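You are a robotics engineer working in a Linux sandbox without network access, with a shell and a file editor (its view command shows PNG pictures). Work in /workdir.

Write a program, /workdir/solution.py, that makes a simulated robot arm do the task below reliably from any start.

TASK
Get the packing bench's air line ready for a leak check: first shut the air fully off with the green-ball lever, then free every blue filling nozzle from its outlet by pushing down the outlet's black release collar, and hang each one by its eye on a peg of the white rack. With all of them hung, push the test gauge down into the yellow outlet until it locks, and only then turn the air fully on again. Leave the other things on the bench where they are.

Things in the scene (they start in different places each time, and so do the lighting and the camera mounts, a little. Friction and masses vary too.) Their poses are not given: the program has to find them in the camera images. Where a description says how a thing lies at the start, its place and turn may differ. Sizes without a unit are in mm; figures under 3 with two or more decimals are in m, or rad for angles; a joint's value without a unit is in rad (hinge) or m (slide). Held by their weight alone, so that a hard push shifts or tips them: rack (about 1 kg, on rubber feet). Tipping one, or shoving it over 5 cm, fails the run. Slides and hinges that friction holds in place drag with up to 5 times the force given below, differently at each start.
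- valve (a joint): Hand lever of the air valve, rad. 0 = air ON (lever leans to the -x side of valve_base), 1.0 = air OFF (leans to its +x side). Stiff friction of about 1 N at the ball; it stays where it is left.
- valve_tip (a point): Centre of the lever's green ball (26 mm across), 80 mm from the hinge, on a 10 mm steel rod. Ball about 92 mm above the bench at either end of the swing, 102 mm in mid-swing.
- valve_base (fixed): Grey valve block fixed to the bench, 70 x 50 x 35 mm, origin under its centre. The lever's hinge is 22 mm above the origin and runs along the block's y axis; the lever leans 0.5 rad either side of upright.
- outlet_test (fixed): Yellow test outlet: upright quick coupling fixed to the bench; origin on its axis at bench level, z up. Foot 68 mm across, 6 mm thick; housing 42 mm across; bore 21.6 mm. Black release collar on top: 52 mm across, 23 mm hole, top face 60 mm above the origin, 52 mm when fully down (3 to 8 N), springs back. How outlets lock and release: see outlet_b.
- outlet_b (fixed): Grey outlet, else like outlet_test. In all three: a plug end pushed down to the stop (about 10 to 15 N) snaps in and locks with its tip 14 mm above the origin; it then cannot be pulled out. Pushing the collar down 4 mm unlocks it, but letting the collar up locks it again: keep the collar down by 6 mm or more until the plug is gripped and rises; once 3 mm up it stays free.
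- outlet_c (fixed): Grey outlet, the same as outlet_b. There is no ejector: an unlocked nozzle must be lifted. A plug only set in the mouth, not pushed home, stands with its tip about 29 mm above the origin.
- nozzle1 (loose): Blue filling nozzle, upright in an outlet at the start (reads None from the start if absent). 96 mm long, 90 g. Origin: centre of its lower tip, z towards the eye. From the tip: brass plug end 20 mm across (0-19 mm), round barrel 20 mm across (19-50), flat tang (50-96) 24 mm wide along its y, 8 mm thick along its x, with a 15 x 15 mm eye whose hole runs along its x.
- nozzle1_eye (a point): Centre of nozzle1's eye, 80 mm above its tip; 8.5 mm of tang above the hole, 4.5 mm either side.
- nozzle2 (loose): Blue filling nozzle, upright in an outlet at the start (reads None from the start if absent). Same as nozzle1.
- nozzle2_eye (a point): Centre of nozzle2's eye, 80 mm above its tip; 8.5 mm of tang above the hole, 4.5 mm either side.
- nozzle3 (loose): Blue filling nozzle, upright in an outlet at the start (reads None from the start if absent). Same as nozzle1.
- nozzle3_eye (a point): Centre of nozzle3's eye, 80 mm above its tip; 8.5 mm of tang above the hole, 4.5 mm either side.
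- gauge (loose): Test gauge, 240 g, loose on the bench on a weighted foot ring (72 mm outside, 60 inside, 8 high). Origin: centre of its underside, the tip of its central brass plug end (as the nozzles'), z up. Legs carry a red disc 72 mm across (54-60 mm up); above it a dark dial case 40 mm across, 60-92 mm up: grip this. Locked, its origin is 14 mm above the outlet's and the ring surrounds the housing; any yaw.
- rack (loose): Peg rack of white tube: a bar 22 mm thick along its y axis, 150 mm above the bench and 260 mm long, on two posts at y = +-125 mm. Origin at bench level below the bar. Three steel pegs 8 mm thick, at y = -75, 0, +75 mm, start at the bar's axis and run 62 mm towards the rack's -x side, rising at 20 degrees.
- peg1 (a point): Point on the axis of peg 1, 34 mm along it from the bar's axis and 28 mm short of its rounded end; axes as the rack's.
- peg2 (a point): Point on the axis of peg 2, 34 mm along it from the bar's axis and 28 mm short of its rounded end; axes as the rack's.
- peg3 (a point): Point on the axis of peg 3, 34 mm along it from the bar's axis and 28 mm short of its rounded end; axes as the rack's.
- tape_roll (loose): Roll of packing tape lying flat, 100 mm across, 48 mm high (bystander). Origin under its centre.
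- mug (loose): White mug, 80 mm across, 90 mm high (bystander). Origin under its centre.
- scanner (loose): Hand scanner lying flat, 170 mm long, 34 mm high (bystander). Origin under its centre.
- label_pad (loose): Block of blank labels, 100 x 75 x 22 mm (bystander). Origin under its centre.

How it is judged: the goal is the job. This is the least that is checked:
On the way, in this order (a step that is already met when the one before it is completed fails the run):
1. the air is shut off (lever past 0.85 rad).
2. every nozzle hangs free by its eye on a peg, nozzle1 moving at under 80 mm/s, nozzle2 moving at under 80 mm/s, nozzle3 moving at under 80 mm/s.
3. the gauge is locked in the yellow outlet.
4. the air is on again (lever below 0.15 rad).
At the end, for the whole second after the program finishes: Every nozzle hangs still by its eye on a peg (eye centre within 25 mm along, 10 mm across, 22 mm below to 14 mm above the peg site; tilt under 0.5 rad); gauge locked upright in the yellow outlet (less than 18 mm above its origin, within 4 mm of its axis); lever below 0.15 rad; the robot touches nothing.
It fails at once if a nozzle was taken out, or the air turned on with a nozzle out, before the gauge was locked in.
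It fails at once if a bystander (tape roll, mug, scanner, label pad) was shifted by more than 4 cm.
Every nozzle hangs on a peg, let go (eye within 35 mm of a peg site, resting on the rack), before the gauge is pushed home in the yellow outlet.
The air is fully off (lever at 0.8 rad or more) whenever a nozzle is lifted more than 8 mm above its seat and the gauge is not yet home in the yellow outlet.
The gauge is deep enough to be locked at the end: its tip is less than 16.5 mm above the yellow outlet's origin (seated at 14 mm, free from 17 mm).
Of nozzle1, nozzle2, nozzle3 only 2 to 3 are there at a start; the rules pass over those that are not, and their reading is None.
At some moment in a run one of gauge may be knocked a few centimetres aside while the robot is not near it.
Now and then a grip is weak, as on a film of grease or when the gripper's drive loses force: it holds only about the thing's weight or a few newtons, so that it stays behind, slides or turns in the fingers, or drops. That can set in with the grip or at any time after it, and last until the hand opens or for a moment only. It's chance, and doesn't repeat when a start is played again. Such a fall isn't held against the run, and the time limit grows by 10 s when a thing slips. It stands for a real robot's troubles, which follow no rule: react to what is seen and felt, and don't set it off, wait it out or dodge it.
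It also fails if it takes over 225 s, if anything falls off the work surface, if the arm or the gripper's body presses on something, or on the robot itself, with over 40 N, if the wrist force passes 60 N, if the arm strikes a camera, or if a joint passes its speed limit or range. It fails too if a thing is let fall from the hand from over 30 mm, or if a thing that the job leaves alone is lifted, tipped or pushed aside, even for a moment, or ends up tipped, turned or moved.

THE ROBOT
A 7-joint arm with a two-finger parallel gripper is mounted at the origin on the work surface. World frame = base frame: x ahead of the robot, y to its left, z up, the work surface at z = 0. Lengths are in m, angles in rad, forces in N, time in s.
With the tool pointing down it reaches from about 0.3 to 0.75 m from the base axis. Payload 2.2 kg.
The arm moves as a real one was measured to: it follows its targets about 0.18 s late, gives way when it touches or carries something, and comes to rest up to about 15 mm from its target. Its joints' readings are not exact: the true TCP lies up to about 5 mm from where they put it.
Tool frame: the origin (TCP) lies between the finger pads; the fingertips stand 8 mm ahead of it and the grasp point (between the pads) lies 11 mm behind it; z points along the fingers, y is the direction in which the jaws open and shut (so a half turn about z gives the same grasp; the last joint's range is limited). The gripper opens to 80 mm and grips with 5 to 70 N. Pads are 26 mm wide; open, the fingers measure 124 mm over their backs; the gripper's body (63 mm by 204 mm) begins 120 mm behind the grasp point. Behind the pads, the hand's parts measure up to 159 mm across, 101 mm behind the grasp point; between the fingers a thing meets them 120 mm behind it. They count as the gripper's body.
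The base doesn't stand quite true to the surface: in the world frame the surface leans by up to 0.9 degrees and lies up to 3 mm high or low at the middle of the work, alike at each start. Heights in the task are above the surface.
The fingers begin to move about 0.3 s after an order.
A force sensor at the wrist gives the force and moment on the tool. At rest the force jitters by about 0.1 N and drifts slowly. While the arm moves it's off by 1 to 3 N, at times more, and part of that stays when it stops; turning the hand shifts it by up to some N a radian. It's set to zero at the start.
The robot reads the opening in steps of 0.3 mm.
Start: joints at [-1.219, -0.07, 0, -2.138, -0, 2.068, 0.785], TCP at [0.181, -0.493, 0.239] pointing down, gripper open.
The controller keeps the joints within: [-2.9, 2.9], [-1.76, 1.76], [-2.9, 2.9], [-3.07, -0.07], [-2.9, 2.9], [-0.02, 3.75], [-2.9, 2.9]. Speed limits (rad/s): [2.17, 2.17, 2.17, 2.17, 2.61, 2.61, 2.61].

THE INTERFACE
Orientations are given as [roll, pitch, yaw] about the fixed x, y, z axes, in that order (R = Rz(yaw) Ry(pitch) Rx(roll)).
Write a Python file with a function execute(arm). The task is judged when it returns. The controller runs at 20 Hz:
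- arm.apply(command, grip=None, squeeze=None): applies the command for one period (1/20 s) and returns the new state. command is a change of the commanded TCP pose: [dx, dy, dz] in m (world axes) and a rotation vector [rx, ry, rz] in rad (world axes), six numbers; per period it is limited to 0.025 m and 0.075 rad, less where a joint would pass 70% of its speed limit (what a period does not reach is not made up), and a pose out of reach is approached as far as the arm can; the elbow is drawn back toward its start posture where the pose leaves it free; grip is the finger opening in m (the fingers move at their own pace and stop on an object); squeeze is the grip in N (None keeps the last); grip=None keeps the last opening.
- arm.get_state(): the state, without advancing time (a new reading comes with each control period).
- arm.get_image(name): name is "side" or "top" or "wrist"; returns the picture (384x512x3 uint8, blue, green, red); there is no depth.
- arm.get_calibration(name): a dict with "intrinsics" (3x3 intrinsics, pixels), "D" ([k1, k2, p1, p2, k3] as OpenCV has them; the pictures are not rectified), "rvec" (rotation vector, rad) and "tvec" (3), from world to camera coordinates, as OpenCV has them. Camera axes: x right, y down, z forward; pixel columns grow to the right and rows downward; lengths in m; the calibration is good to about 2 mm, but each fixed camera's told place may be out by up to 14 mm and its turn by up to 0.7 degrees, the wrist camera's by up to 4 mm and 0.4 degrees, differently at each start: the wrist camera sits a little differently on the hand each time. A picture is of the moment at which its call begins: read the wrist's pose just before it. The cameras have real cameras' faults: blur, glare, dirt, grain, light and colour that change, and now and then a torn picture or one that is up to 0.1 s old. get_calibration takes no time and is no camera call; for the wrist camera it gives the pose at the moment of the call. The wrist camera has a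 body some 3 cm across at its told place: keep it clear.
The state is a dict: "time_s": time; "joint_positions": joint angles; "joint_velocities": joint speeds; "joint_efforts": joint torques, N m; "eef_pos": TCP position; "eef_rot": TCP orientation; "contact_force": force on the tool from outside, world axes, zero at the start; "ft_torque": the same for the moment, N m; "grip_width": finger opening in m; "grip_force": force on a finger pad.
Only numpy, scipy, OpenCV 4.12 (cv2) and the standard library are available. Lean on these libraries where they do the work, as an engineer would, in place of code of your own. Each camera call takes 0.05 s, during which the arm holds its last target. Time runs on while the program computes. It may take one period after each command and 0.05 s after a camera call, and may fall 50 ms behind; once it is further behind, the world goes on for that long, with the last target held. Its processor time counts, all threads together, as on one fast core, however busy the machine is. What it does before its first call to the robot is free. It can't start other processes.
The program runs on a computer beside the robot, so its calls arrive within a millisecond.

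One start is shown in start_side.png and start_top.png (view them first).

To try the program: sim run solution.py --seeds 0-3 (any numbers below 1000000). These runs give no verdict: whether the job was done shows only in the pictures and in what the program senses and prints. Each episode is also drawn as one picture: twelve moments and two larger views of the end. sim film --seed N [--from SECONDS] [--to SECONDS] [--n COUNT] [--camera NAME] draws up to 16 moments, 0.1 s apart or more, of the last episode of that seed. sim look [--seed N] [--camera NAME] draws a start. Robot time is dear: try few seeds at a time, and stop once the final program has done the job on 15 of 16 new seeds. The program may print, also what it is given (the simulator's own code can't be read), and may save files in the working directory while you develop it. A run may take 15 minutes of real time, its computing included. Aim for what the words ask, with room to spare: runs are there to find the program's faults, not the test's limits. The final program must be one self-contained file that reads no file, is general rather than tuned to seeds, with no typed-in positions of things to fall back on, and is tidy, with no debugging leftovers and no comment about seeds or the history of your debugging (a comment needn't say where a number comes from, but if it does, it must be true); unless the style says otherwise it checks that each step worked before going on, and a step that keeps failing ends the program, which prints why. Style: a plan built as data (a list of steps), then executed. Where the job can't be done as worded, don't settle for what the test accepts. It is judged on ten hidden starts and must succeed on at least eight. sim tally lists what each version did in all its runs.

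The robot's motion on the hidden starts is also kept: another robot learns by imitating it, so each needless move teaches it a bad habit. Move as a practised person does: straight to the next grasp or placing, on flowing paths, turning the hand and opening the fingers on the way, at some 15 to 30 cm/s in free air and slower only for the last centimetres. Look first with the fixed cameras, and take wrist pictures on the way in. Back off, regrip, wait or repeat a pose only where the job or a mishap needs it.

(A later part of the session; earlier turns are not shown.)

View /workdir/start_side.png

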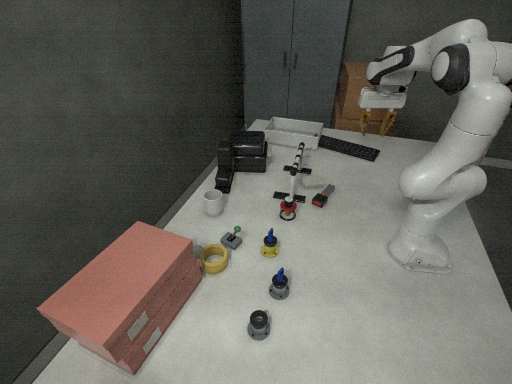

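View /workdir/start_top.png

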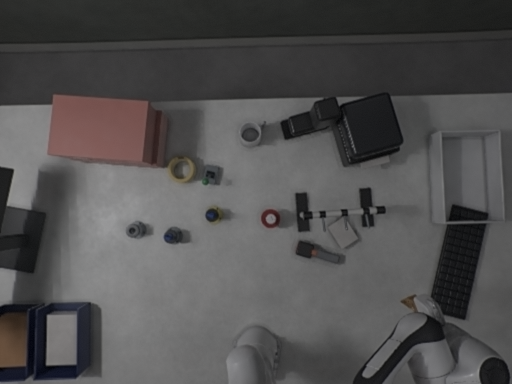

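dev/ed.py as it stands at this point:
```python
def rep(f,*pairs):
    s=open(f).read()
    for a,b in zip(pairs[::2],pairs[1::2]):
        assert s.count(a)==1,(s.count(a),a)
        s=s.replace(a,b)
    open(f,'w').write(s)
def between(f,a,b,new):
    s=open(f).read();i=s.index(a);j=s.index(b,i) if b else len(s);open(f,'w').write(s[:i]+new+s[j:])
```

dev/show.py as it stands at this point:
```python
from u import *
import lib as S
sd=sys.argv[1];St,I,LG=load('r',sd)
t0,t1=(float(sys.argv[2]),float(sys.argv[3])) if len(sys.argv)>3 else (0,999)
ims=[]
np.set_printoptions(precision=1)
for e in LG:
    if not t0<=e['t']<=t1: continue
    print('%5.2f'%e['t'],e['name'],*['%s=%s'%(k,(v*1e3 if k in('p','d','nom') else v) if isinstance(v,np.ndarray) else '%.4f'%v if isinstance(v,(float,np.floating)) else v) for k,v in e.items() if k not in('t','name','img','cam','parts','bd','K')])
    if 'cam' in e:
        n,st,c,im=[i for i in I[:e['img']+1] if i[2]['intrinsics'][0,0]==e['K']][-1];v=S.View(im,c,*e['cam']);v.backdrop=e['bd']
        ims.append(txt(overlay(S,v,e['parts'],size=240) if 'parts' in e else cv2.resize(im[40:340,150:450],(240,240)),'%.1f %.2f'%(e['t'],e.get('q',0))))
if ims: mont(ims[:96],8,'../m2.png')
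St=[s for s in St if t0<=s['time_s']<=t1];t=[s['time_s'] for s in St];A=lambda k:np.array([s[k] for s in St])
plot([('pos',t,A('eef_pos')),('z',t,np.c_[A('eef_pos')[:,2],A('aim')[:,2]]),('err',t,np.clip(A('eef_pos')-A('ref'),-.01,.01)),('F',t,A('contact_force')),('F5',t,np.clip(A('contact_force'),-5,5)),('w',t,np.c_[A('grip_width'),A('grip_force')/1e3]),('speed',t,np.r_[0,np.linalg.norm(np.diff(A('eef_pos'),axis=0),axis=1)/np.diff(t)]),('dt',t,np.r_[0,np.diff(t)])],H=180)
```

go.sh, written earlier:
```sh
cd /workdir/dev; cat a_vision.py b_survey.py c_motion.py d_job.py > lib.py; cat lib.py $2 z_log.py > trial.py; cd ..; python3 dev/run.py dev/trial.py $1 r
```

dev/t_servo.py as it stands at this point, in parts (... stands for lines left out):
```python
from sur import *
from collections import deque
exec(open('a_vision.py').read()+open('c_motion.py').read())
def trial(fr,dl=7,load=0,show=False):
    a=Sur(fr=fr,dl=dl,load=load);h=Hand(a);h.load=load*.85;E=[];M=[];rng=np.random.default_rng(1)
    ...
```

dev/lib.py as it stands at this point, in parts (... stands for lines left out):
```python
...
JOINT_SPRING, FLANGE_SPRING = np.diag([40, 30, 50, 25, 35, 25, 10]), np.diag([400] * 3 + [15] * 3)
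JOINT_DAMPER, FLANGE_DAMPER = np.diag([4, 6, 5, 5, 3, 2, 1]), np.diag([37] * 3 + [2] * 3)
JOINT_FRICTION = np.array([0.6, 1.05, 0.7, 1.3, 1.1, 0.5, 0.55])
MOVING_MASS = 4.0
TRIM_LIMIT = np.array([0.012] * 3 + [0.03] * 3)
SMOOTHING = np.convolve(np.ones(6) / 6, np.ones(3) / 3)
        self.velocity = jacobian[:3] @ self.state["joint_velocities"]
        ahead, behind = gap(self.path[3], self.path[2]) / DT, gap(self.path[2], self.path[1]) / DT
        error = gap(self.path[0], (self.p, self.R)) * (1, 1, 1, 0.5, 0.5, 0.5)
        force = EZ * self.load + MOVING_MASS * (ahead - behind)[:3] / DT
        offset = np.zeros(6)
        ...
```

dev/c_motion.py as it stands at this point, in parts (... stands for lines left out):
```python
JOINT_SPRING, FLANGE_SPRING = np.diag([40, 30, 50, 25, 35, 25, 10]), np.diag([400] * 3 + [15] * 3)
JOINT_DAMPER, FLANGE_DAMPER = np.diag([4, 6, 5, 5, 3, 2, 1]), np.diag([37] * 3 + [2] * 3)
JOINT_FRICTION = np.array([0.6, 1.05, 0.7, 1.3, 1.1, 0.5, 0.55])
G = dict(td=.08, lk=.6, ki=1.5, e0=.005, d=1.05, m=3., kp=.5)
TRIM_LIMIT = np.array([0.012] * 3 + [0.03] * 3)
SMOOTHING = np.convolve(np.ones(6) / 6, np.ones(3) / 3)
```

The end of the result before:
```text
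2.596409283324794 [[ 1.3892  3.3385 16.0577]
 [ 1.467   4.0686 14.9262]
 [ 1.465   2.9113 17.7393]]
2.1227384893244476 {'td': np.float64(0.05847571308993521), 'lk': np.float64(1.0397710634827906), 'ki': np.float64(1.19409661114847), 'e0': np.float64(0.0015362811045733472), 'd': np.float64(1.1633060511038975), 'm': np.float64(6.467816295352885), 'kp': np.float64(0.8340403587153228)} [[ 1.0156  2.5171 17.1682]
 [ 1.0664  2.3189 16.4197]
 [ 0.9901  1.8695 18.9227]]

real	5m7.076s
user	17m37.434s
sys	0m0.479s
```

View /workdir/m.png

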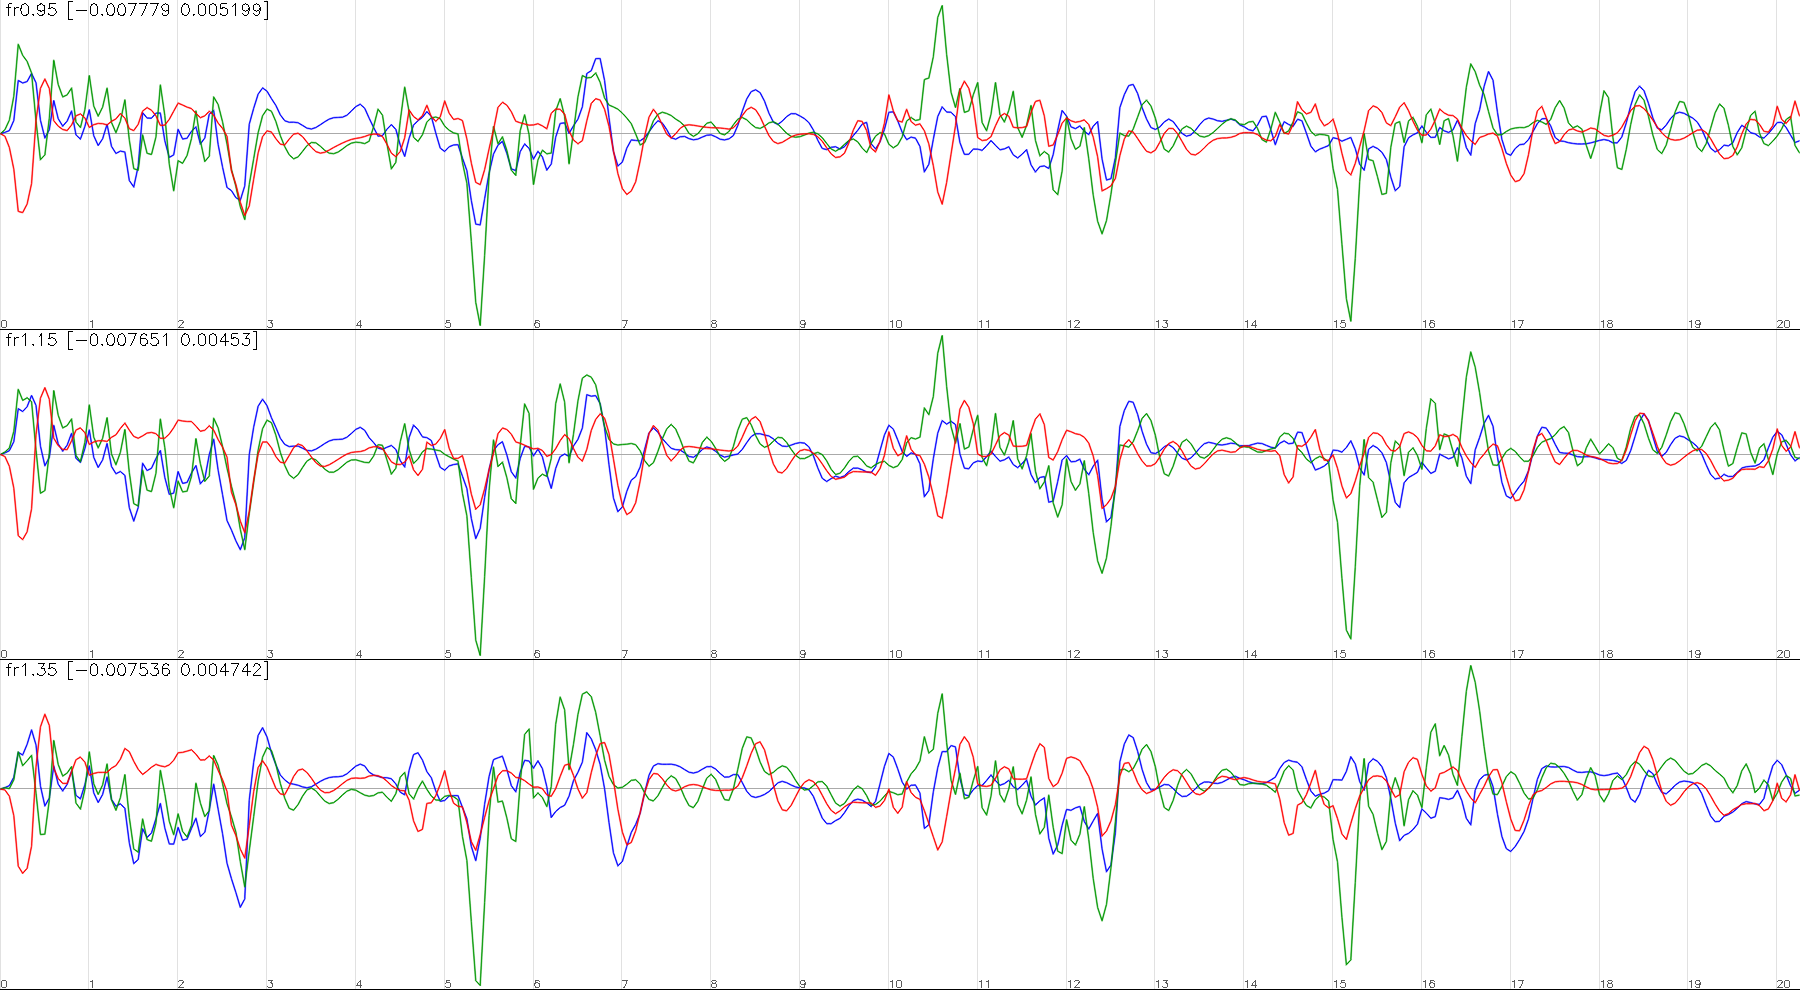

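```bash
cd /workdir/dev; python3 - <<'E'
from ed import *
s=open('c_motion.py').read()
s=s.replace(" * G['d']","")
for k,v in dict(td='0.065',ki='1.2',e0='0.003',m='MOVING_MASS',kp='0.65').items(): s=s.replace("G['%s']"%k,v)
s=s.replace("G['lk'] * ","").replace("G = dict(td=.08, lk=.6, ki=1.5, e0=.005, d=1.05, m=3., kp=.5)","MOVING_MASS = 4.5")
open('c_motion.py','w').write(s)
E
time bash go.sh 2-3; python3 show.py 2 | grep -v glimpse
```

View /workdir/m.png

View /workdir/m2.png

```text
seed 2: ran (40.73 s, 0.12 s of it while the program computed)
  peaks (forces smoothed over 0.04 s; joint_speed as a share of its limit): {'wrist_N': 21.07, 'joint_speed': 0.48}
  printed:
      0.0 s: shut the air off
      6.9 s: free the nozzle in the grey outlet
     10.8 s: hang the nozzle
     15.0 s: free the nozzle in the yellow outlet
     20.1 s: hang the nozzle
     24.9 s: take the gauge
     28.6 s: plug the gauge in
     34.3 s: turn the air on
    ID 6ec2434f
seed 3: ran (39.43 s, 0.17 s of it while the program computed)
  peaks (forces smoothed over 0.04 s; joint_speed as a share of its limit): {'wrist_N': 20.56, 'joint_speed': 0.39}
  printed:
      0.0 s: shut the air off
      6.6 s: free the nozzle in the grey outlet
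     10.9 s: hang the nozzle
     14.9 s: free the nozzle in the grey outlet
     19.5 s: hang the nozzle
     23.9 s: take the gauge
     26.8 s: plug the gauge in
     32.7 s: turn the air on
    ID ebf5e2e2
seed 2 drawn, picture: /workdir/pics/film_37_2.png
seed 3 drawn, picture: /workdir/pics/film_37_3.png
2 run

 0.40 mount p=[-2.2  1.3  1.3 -1.7 -0.4  2.7] q=0.8779
 3.42 valve p=[ 639.7  117.3   -1.2 -340.9    0. ] q=0.5148 speed=0.2682
 3.73 valve p=[ 641.8  120.4   -1.6 -273.3    0. ] q=0.5812 speed=0.2304
 3.92 valve p=[ 642.4  122.3   -1.8 -273.6    0. ] q=0.5785 speed=0.1369
 4.12 valve p=[ 642.1  122.9   -1.4 -268.3    0. ] q=0.5584 speed=0.0894
 6.72 lever p=[ 642.5  119.9   -3.8 -261.8  949.7] q=0.5820 guess=0.9500
 7.47 grey outlet p=[ 527.6  186.1    0.  -349.1] q=0.0000 speed=0.1833
 7.67 grey outlet p=[ 534.7  189.4    0.  -329.4] q=0.5321 speed=0.1915
 7.97 grey outlet p=[ 531.9  190.5   -1.4 -258.6] q=0.6311 speed=0.1955
 8.18 grey outlet p=[ 529.4  191.2   -3.8 -250.8] q=0.6473 speed=0.0962
 8.38 grey outlet p=[ 528.9  191.6   -4.2 -242.7] q=0.6619 speed=0.1063
 8.57 grey outlet p=[ 528.1  191.8   -5.6 -266.3] q=0.6620 speed=0.0724
 9.47 pressed z=0.0531 f=[-5.4 -1.2 17.7]
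10.12 closed w=0.0218 z=0.0532 f=[ 0.6  2.6 11.8] d=[ 0.2  1.2 61.2]
10.88 held p=[ -2.3   0.  -32.1  13.6] q=0.7330 nom=[  0.2   0.  -34.    0. ]
11.07 held p=[ -2.    0.  -32.6  10.2] q=0.7210 nom=[  0.2   0.  -34.    0. ]
11.28 held p=[ -1.9  -0.  -32.9  10.5] q=0.7428 nom=[  0.2   0.  -34.    0. ]
11.57 held p=[ -2.    0.  -32.7  11.5] q=0.7249 nom=[  0.2   0.  -34.    0. ]
11.78 held p=[ -2.1   0.  -32.5  11.4] q=0.7589 nom=[  0.2   0.  -34.    0. ]
12.07 held p=[ -2.4   0.1 -31.8  14.3] q=0.7565 nom=[  0.2   0.  -34.    0. ]
12.38 rack p=[ 552.8 -301.9   -2.5  -50.3] q=0.6100 speed=0.2666
12.68 rack p=[ 552.  -301.7   -5.2  -46. ] q=0.6648 speed=0.2120
12.88 rack p=[ 551.9 -300.    -4.7  -46. ] q=0.7380 speed=0.0918
13.07 rack p=[ 551.5 -299.8   -5.   -45.5] q=0.6789 speed=0.1115
13.28 rack p=[ 551.8 -299.6   -4.8  -46.4] q=0.7754 speed=0.0482
13.47 rack p=[ 551.9 -299.6   -4.8  -46.9] q=0.7857 speed=0.0150
13.68 rack p=[ 551.8 -299.7   -4.9  -46.8] q=0.8071 speed=0.0429
15.07 hung
16.77 yellow outlet p=[ 443.9  252.8   -0.5 -894.9] q=0.6960 speed=0.2607
17.07 yellow outlet p=[ 444.5  256.6   -1.9 -882.8] q=0.7666 speed=0.2341
17.27 yellow outlet p=[ 444.7  258.    -3.8 -800.4] q=0.7739 speed=0.1817
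17.48 yellow outlet p=[ 445.5  260.    -5.5 -753.1] q=0.7377 speed=0.0914
17.68 yellow outlet p=[ 444.   258.4   -3.4 -744.1] q=0.8121 speed=0.0638
17.88 yellow outlet p=[ 443.6  258.8   -3.3 -747.8] q=0.7981 speed=0.0763
18.77 pressed z=0.0526 f=[-5.  -1.8 18.8]
19.43 closed w=0.0218 z=0.0526 f=[-0.4 -0.3 15.5] d=[ 0.5 -0.3 60.6]
20.18 held p=[ -2.7   0.  -32.1   9.6] q=0.6167 nom=[ -0.6   0.  -34.    0. ]
20.38 held p=[ -2.7   0.1 -32.1   9.7] q=0.6540 nom=[ -0.6   0.  -34.    0. ]
20.57 held p=[ -2.8   0.2 -31.9   7.4] q=0.7534 nom=[ -0.6   0.  -34.    0. ]
20.88 held p=[ -2.7   0.2 -32.1   7.2] q=0.7155 nom=[ -0.6   0.  -34.    0. ]
21.07 held p=[ -2.6   0.1 -32.2   7.5] q=0.7157 nom=[ -0.6   0.  -34.    0. ]
21.38 held p=[ -2.5   0.1 -32.5   6.2] q=0.7110 nom=[ -0.6   0.  -34.    0. ]
21.68 held p=[ -2.6   0.1 -32.2   8. ] q=0.7566 nom=[ -0.6   0.  -34.    0. ]
21.98 held p=[ -2.7   0.1 -32.1   8.8] q=0.7997 nom=[ -0.6   0.  -34.    0. ]
22.27 rack p=[ 551.5 -302.5   -5.5  -46. ] q=0.5094 speed=0.2673
22.52 rack p=[ 550.6 -299.8   -6.   -46.5] q=0.4921 speed=0.1662
22.73 rack p=[ 550.4 -300.2   -6.1  -47.2] q=0.7018 speed=0.0905
22.93 rack p=[ 550.4 -300.    -6.1  -44.2] q=0.7194 speed=0.0961
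23.12 rack p=[ 550.6 -299.8   -5.9  -44.6] q=0.7598 speed=0.0285
23.32 rack p=[ 550.7 -299.8   -6.   -44.9] q=0.7753 speed=0.0235
23.52 rack p=[ 550.7 -300.    -6.1  -44.8] q=0.7586 speed=0.0485
24.93 hung
26.27 gauge p=[596.1 -17.3  -4.7   0. ] q=0.6898 speed=0.1384
26.48 gauge p=[595.6 -15.3  -9.2   0. ] q=0.7587 speed=0.1081
26.68 gauge p=[596.6 -15.7 -11.    0. ] q=0.8134 speed=0.1312
26.88 gauge p=[597.6 -15.9 -10.5   0. ] q=0.8295 speed=0.1284
27.07 gauge p=[598.2 -15.5 -10.    0. ] q=0.7853 speed=0.1407
27.27 gauge p=[599.  -15.3 -10.1   0. ] q=0.8428 speed=0.1361
27.48 gauge p=[599.  -14.7  -8.8   0. ] q=0.8720 speed=0.1156
27.68 gauge p=[598.6 -14.2  -7.6   0. ] q=0.8328 speed=0.1224
27.88 gauge p=[598.5 -13.9  -7.6   0. ] q=0.8638 speed=0.0905
29.12 heldg p=[ 1.3  0.3 75.1] q=0.8150
29.43 heldg p=[ 1.4  0.3 74.8] q=0.8358
29.73 heldg p=[ 1.5  0.2 74.5] q=0.8049
30.02 heldg p=[ 1.3  0.3 75. ] q=0.7965
30.23 yellow outlet p=[ 447.2  251.7   -7.9 -756.7] q=0.7921 speed=0.1963
30.23 heldg p=[ 1.4  0.2 74.7] q=0.8017
30.43 yellow outlet p=[ 447.   252.8  -10.  -752.9] q=0.9198 speed=0.1052
30.43 heldg p=[ 1.5  0.2 74.5] q=0.7880
30.62 yellow outlet p=[ 446.9  253.3   -9.6 -779.3] q=0.9140 speed=0.0893
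30.62 heldg p=[ 1.5  0.2 74.5] q=0.7959
32.83 mouth tip=[ 0.3  0.3 31.6] f=[-1.9  1.   2.7] m=[0.  0.5 0. ]
33.67 home tip=[-0.2  0.2 17.5] f=[-2.5  0.9 21. ]
35.02 valve p=[ 657.   111.4   -3.1 -246.2 1000. ] q=0.4531 speed=0.2764
35.33 valve p=[ 644.1  118.6   -5.6 -291.1 1000. ] q=0.6981 speed=0.2712
35.62 valve p=[ 643.5  118.2   -5.6 -300.5 1000. ] q=0.6321 speed=0.1861
35.83 valve p=[ 645.5  117.3   -8.6 -307.3 1000. ] q=0.6387 speed=0.1149
36.02 valve p=[ 643.4  118.4   -5.2 -306.7 1000. ] q=0.6004 speed=0.0892
38.83 lever p=[ 644.2  120.2   -2.5 -284.3  -19.7] q=0.6292 guess=0.0000

real	3m21.402s
user	0m0.151s
sys	0m0.068s
```

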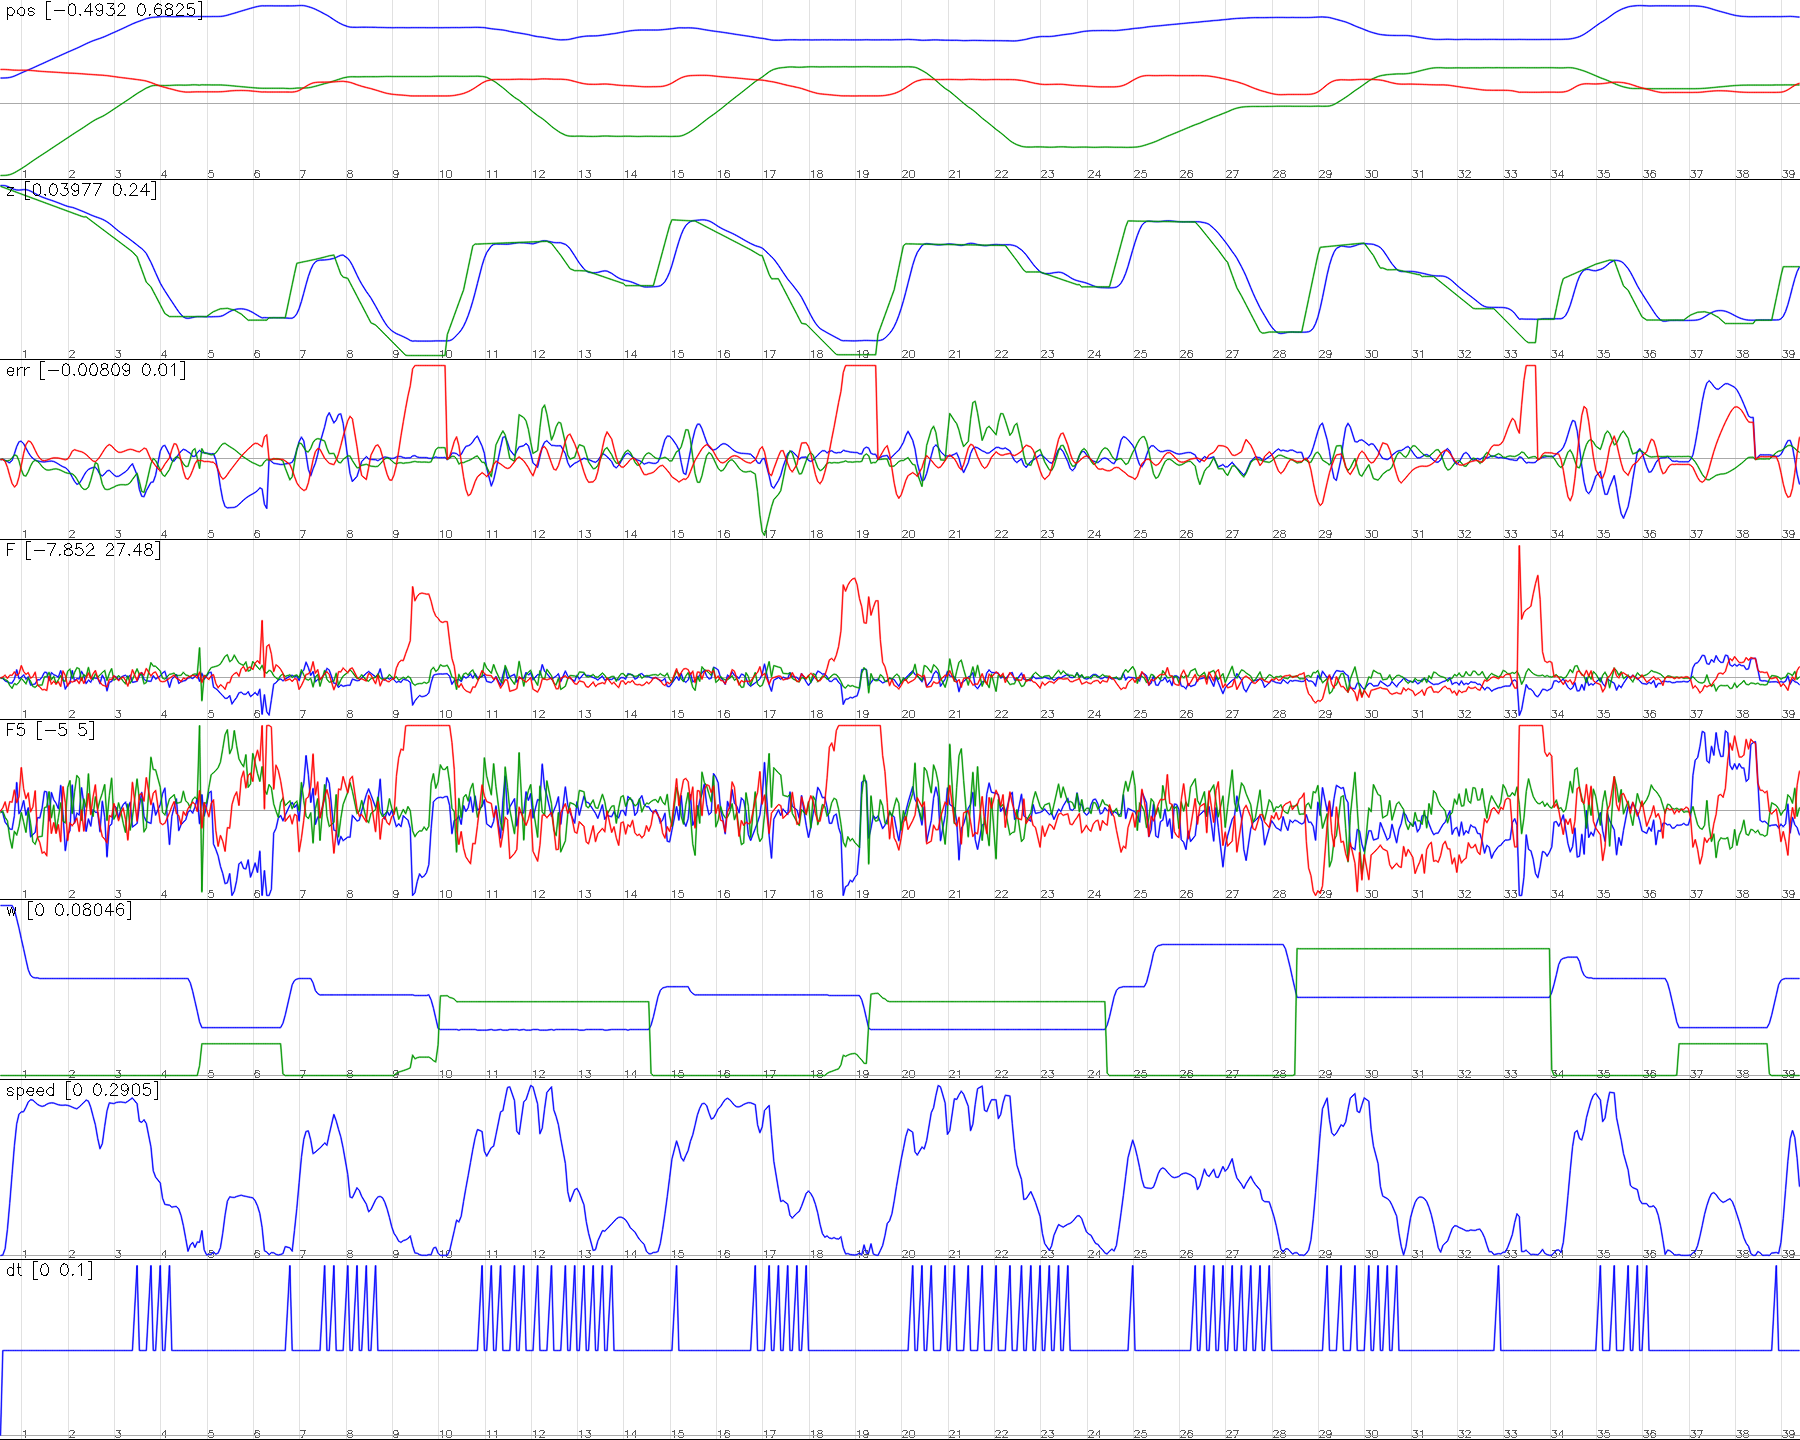

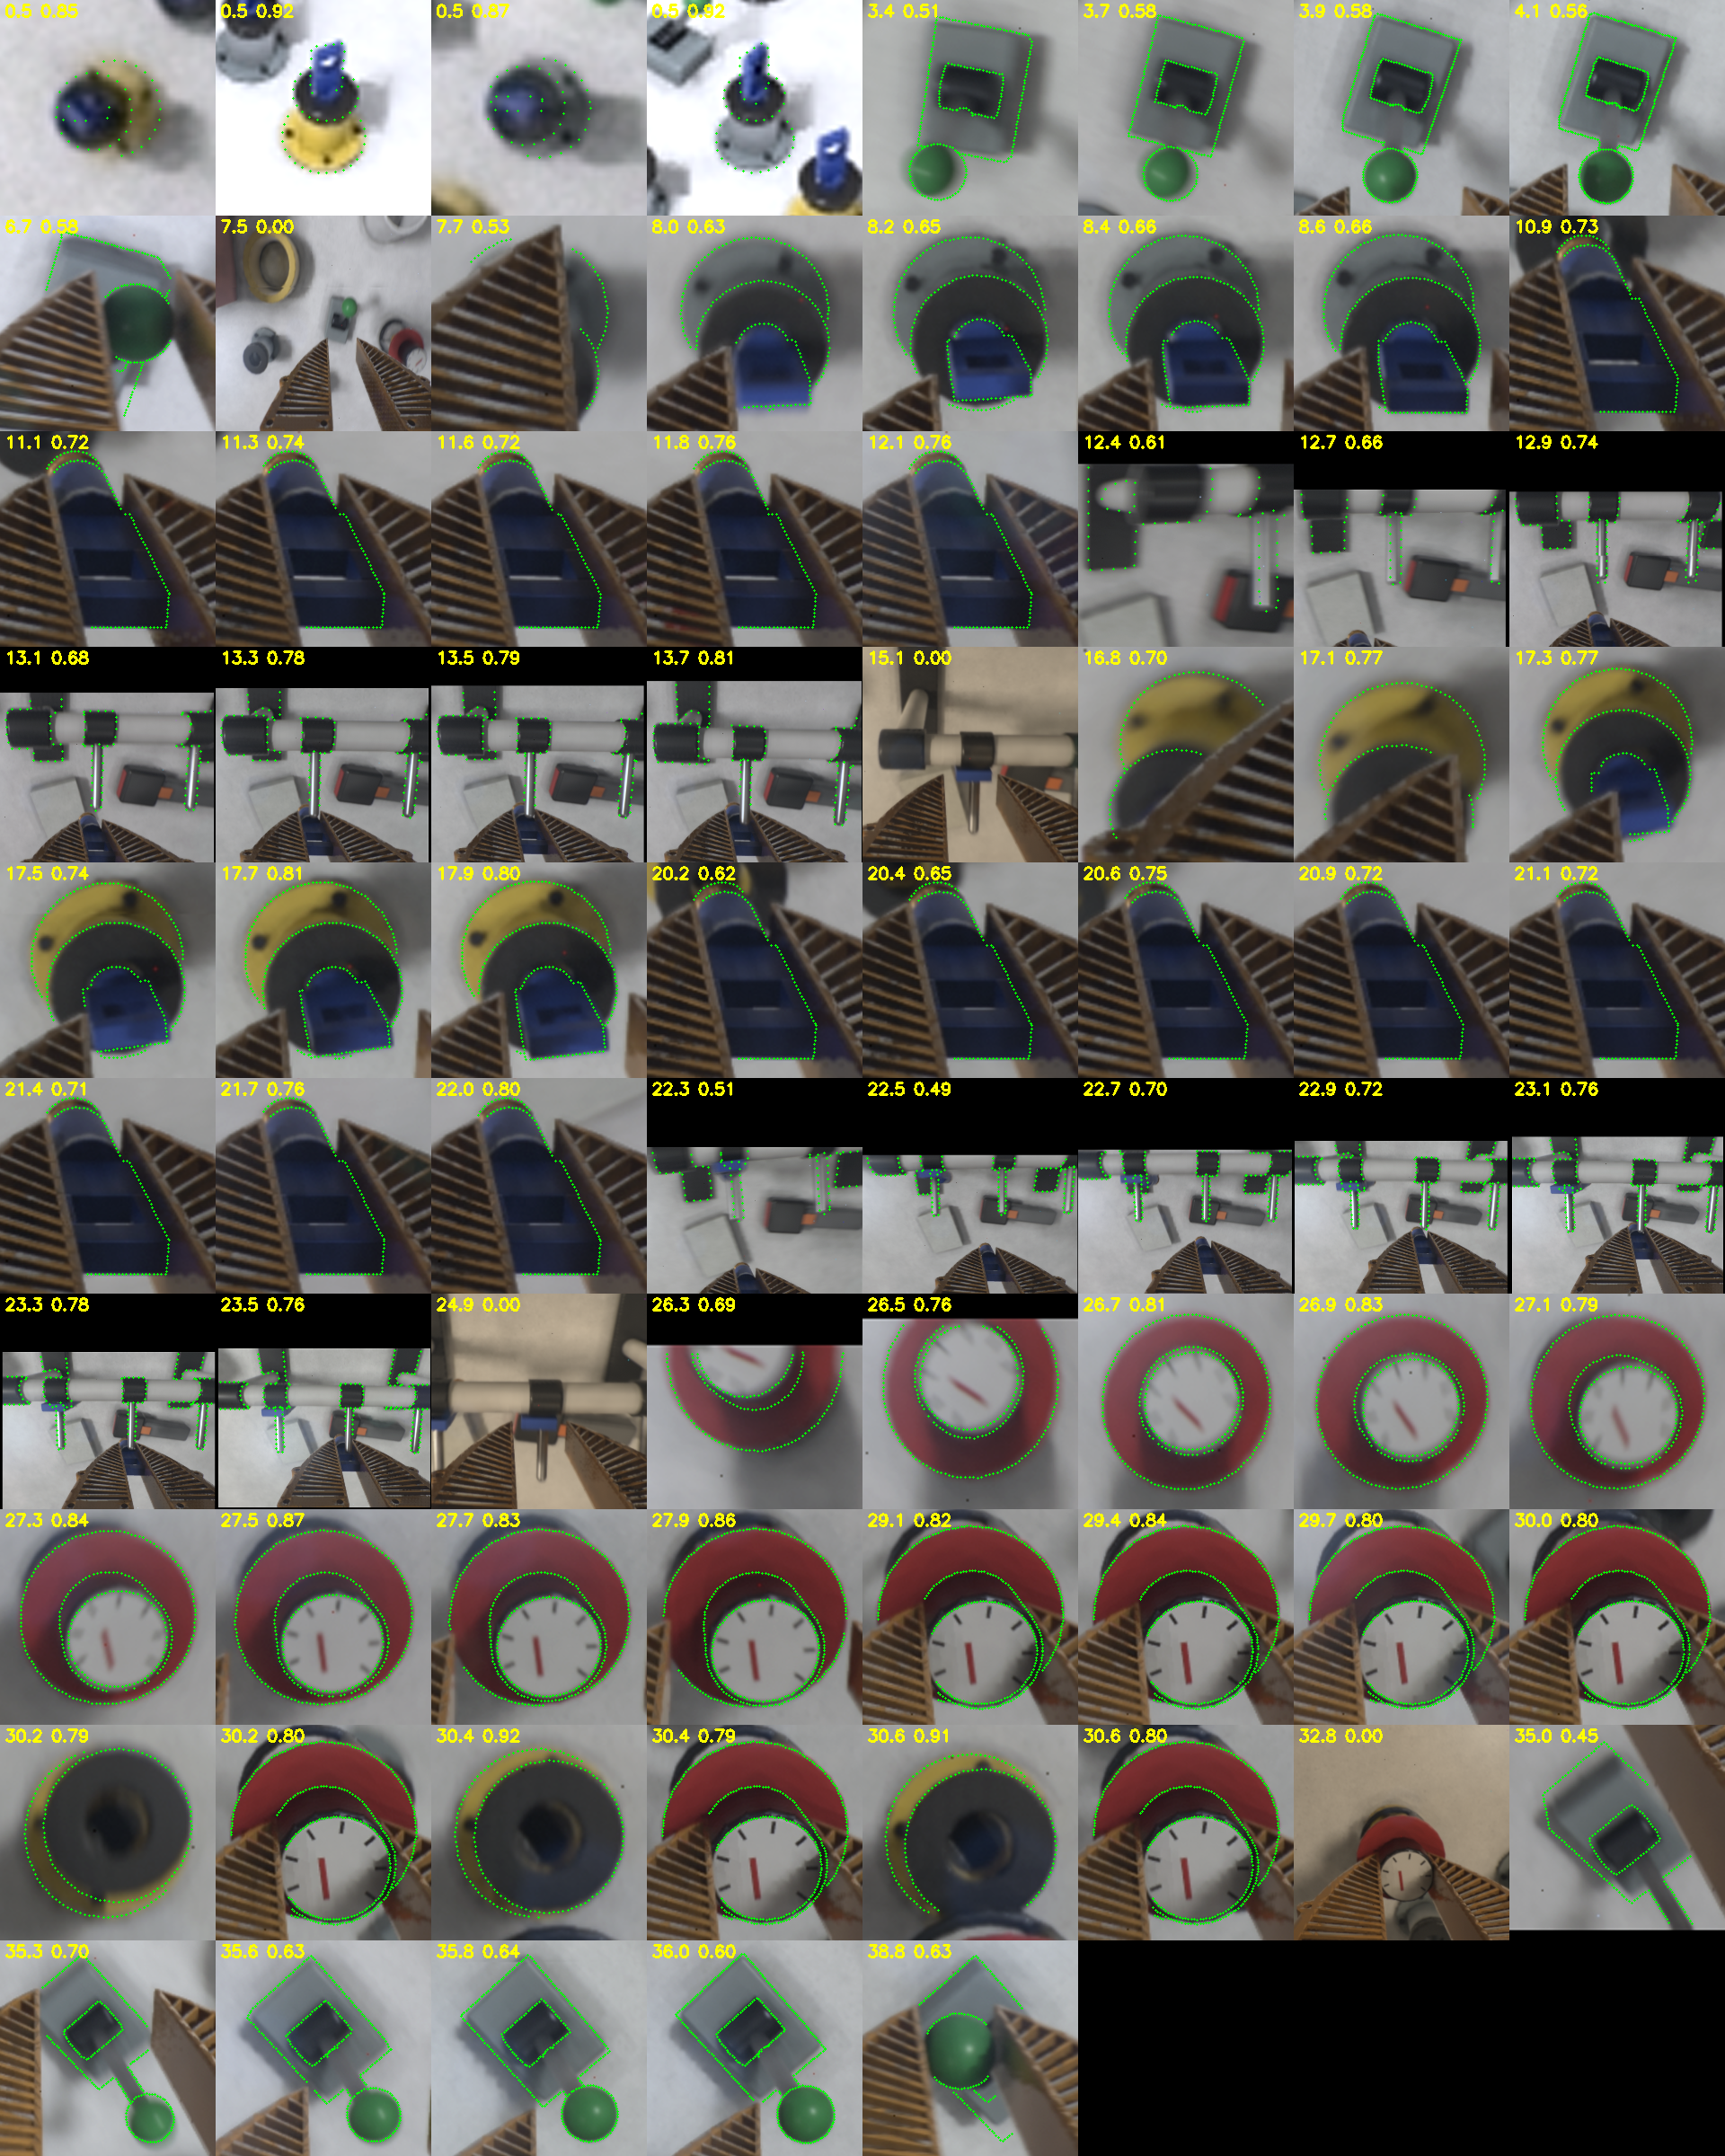

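View /workdir/pics/film_37_2.png

```bash
cd /workdir/dev; python3 show.py 3 | grep -v glimpse
```

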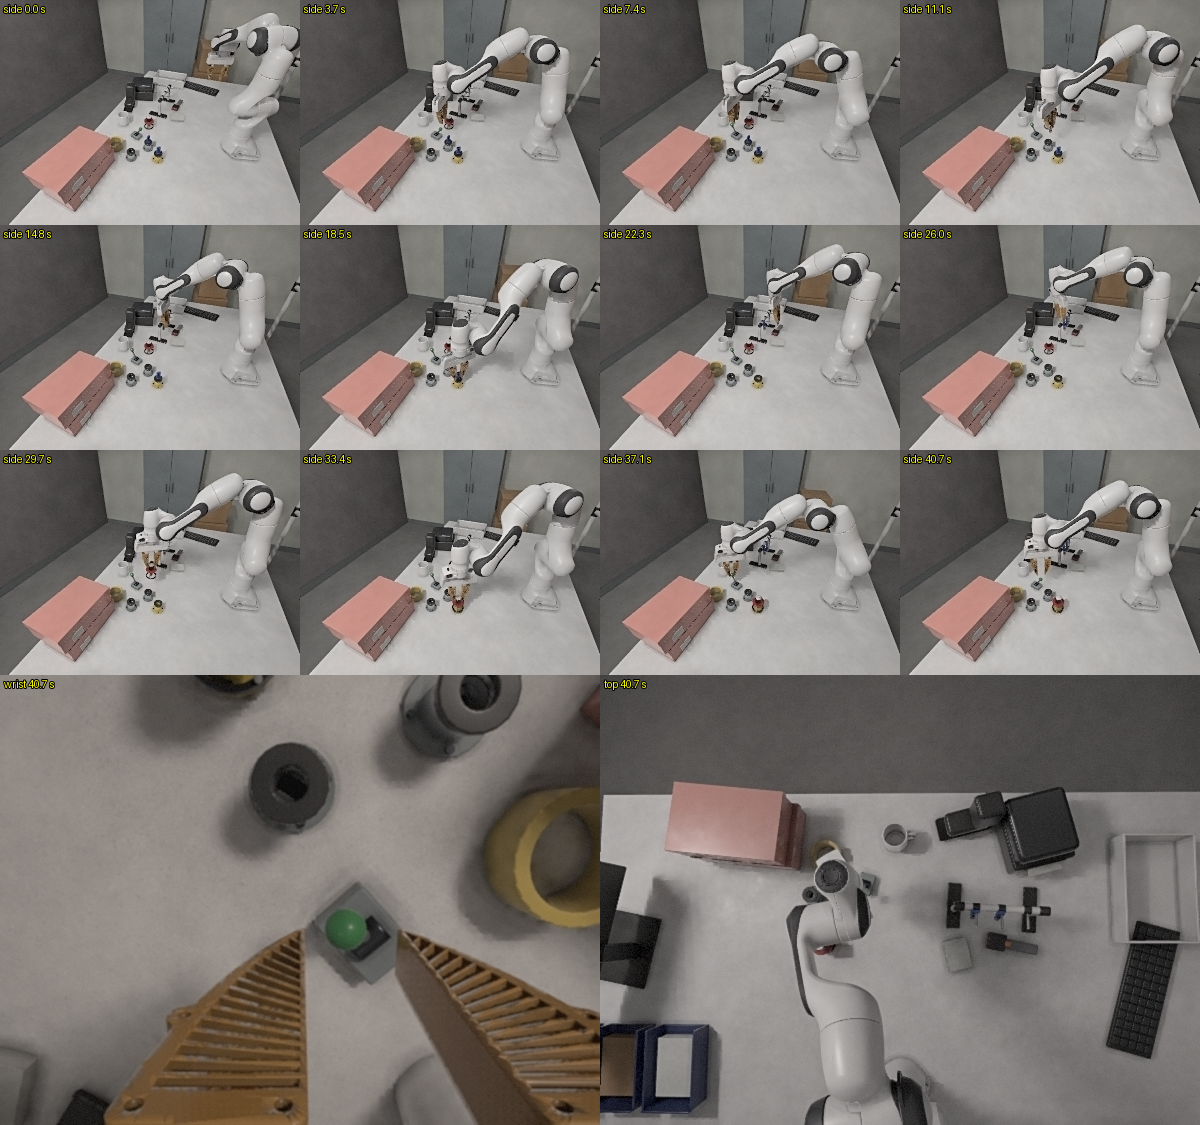

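```text
 0.40 mount p=[ 1.2  1.6 -0.1  2.2 -2.   3. ] q=0.8785
 3.11 valve p=[690.6   2.   -1.  290.1   0. ] q=0.5133 speed=0.2435
 3.31 valve p=[691.9   3.4  -3.  277.5   0. ] q=0.5151 speed=0.1955
 3.61 valve p=[693.    4.6  -1.6 292.5   0. ] q=0.5256 speed=0.2133
 3.81 valve p=[693.4   5.1   0.6 292.8   0. ] q=0.4945 speed=0.1203
 6.41 lever p=[690.1   4.   -6.7 304.7 982.5] q=0.5798 guess=1.0000
 7.61 grey outlet p=[ 552.3  142.7   -0.  -172.8] q=0.0344 speed=0.2269
 7.91 grey outlet p=[ 536.4  182.1   -1.4 -170.9] q=0.6382 speed=0.2765
 8.11 grey outlet p=[ 534.   183.5   -1.4 -197.7] q=0.6980 speed=0.1606
 8.31 grey outlet p=[ 532.9  183.9   -3.5 -211.6] q=0.6889 speed=0.1017
 8.51 grey outlet p=[ 532.6  184.4   -2.8 -206.9] q=0.6412 speed=0.0727
 8.71 grey outlet p=[ 532.2  184.4   -3.5 -228.6] q=0.6709 speed=0.0693
 9.61 pressed z=0.0524 f=[-4.6 -1.6 16.7]
10.26 closed w=0.0218 z=0.0524 f=[ 0.7  1.8 11.9] d=[ 0.2  1.3 60.4]
11.01 held p=[ -2.7  -0.2 -32.1  18.8] q=0.8648 nom=[  0.1   0.  -34.    0. ]
11.21 held p=[ -2.3  -0.4 -33.   13.8] q=0.8738 nom=[  0.1   0.  -34.    0. ]
11.41 held p=[ -2.7  -0.1 -32.2  17.5] q=0.9089 nom=[  0.1   0.  -34.    0. ]
11.71 held p=[ -2.9  -0.1 -31.8  21.6] q=0.8768 nom=[  0.1   0.  -34.    0. ]
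12.01 held p=[ -2.7  -0.2 -32.2  18. ] q=0.8918 nom=[  0.1   0.  -34.    0. ]
12.21 rack p=[ 574.6 -180.9   -0.1  203. ] q=0.6492 speed=0.1876
12.51 rack p=[ 573.8 -182.3   -1.5  206.6] q=0.5443 speed=0.2406
12.71 rack p=[ 572.9 -181.6   -3.2  202.5] q=0.7920 speed=0.1171
12.91 rack p=[ 572.7 -181.5   -2.7  205.5] q=0.7626 speed=0.0971
13.11 rack p=[ 572.9 -181.4   -2.9  204. ] q=0.7981 speed=0.0443
13.31 rack p=[ 573.  -181.2   -3.1  205.4] q=0.7879 speed=0.0116
13.51 rack p=[ 573.1 -181.3   -3.1  206.9] q=0.7958 speed=0.0402
14.91 hung
16.31 grey outlet p=[ 359.3  254.2   -0.2 -159. ] q=0.6644 speed=0.2549
16.61 grey outlet p=[ 359.3  255.     0.  -168.2] q=0.6316 speed=0.2795
16.81 grey outlet p=[ 358.2  258.3   -1.  -156.2] q=0.6777 speed=0.1528
17.01 grey outlet p=[ 357.5  259.1   -1.8 -147.3] q=0.7146 speed=0.0946
17.21 grey outlet p=[ 357.1  259.3   -1.8 -153.6] q=0.7011 speed=0.0781
18.16 pressed z=0.0508 f=[-5.1 -4.  19.1]
18.81 closed w=0.0218 z=0.0510 f=[-0.4  1.5 12.7] d=[ 0.4  1.4 59. ]
19.56 held p=[ -3.2  -0.4 -33.7  14.4] q=0.9111 nom=[ -0.1   0.  -34.    0. ]
19.76 held p=[ -2.8  -0.7 -34.5  10.5] q=0.8544 nom=[ -0.1   0.  -34.    0. ]
19.96 held p=[ -3.3  -0.3 -33.4  16.5] q=0.9520 nom=[ -0.1   0.  -34.    0. ]
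20.26 held p=[ -3.4  -0.2 -33.1  16.9] q=0.9639 nom=[ -0.1   0.  -34.    0. ]
20.46 held p=[ -3.5  -0.2 -33.1  16.3] q=0.9681 nom=[ -0.1   0.  -34.    0. ]
20.76 held p=[ -3.5  -0.2 -33.   16.8] q=0.9767 nom=[ -0.1   0.  -34.    0. ]
21.06 held p=[ -3.4  -0.3 -33.2  16.1] q=0.9628 nom=[ -0.1   0.  -34.    0. ]
21.36 rack p=[ 573.3 -184.2   -4.   205.6] q=0.5404 speed=0.2679
21.61 rack p=[ 571.6 -182.2   -5.1  204.5] q=0.5743 speed=0.1606
21.81 rack p=[ 571.5 -182.1   -4.2  203.8] q=0.7786 speed=0.0971
22.01 rack p=[ 571.6 -182.    -3.9  206.2] q=0.8139 speed=0.0982
22.21 rack p=[ 571.6 -181.9   -3.9  205.4] q=0.7853 speed=0.0276
22.41 rack p=[ 571.7 -181.8   -4.   207.2] q=0.8068 speed=0.0231
22.61 rack p=[ 571.6 -182.    -4.   205.2] q=0.8338 speed=0.0536
23.96 hung
24.76 gauge p=[439.7  45.4  -8.3   0. ] q=0.7007 speed=0.2331
24.96 gauge p=[440.   45.7  -8.    0. ] q=0.7864 speed=0.1817
25.26 gauge p=[440.   46.6 -10.5   0. ] q=0.6233 speed=0.2597
25.46 gauge p=[440.9  47.3  -8.5   0. ] q=0.8574 speed=0.1729
25.66 gauge p=[440.8  47.6  -8.4   0. ] q=0.8526 speed=0.1262
25.86 gauge p=[440.5  48.1  -7.4   0. ] q=0.8224 speed=0.1146
26.06 gauge p=[440.2  48.5  -6.5   0. ] q=0.8385 speed=0.0878
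27.31 heldg p=[ 0.5  0.  73.8] q=0.8173
27.61 heldg p=[ 0.6  0.  73.5] q=0.8250
27.91 heldg p=[ 0.6  0.  73.5] q=0.7999
28.21 heldg p=[ 0.6  0.  73.5] q=0.8050
28.46 yellow outlet p=[536.6 365.4  -5.4 -10.5] q=0.8151 speed=0.1976
28.46 heldg p=[ 0.7 -0.  73. ] q=0.8152
28.66 yellow outlet p=[536.9 365.8  -6.6 -21.2] q=0.7113 speed=0.1162
28.66 heldg p=[ 0.7 -0.1 72.8] q=0.7999
28.86 yellow outlet p=[536.8 366.   -6.5 -12.3] q=0.8920 speed=0.0828
28.86 heldg p=[ 0.5 -0.  73.2] q=0.7987
31.11 mouth tip=[-0.  -0.4 32.1] f=[-1.  -0.8  2.3] m=[-0.2  0.3  0. ]
32.06 home tip=[-0.3 -1.  17.2] f=[-2.2 -1.5 21.1]
34.06 valve p=[ 695.5    2.9   -1.9  329.2 1000. ] q=0.4932 speed=0.2561
34.36 valve p=[ 693.3    3.    -3.8  249.2 1000. ] q=0.5877 speed=0.2742
34.56 valve p=[ 692.4    0.3   -4.2  306.6 1000. ] q=0.6597 speed=0.1614
34.76 valve p=[ 691.9   -0.3   -6.5  294.4 1000. ] q=0.7405 speed=0.1258
37.51 lever p=[691.3   2.2  -6.3 312.2  -1.2] q=0.5615 guess=0.0000
```

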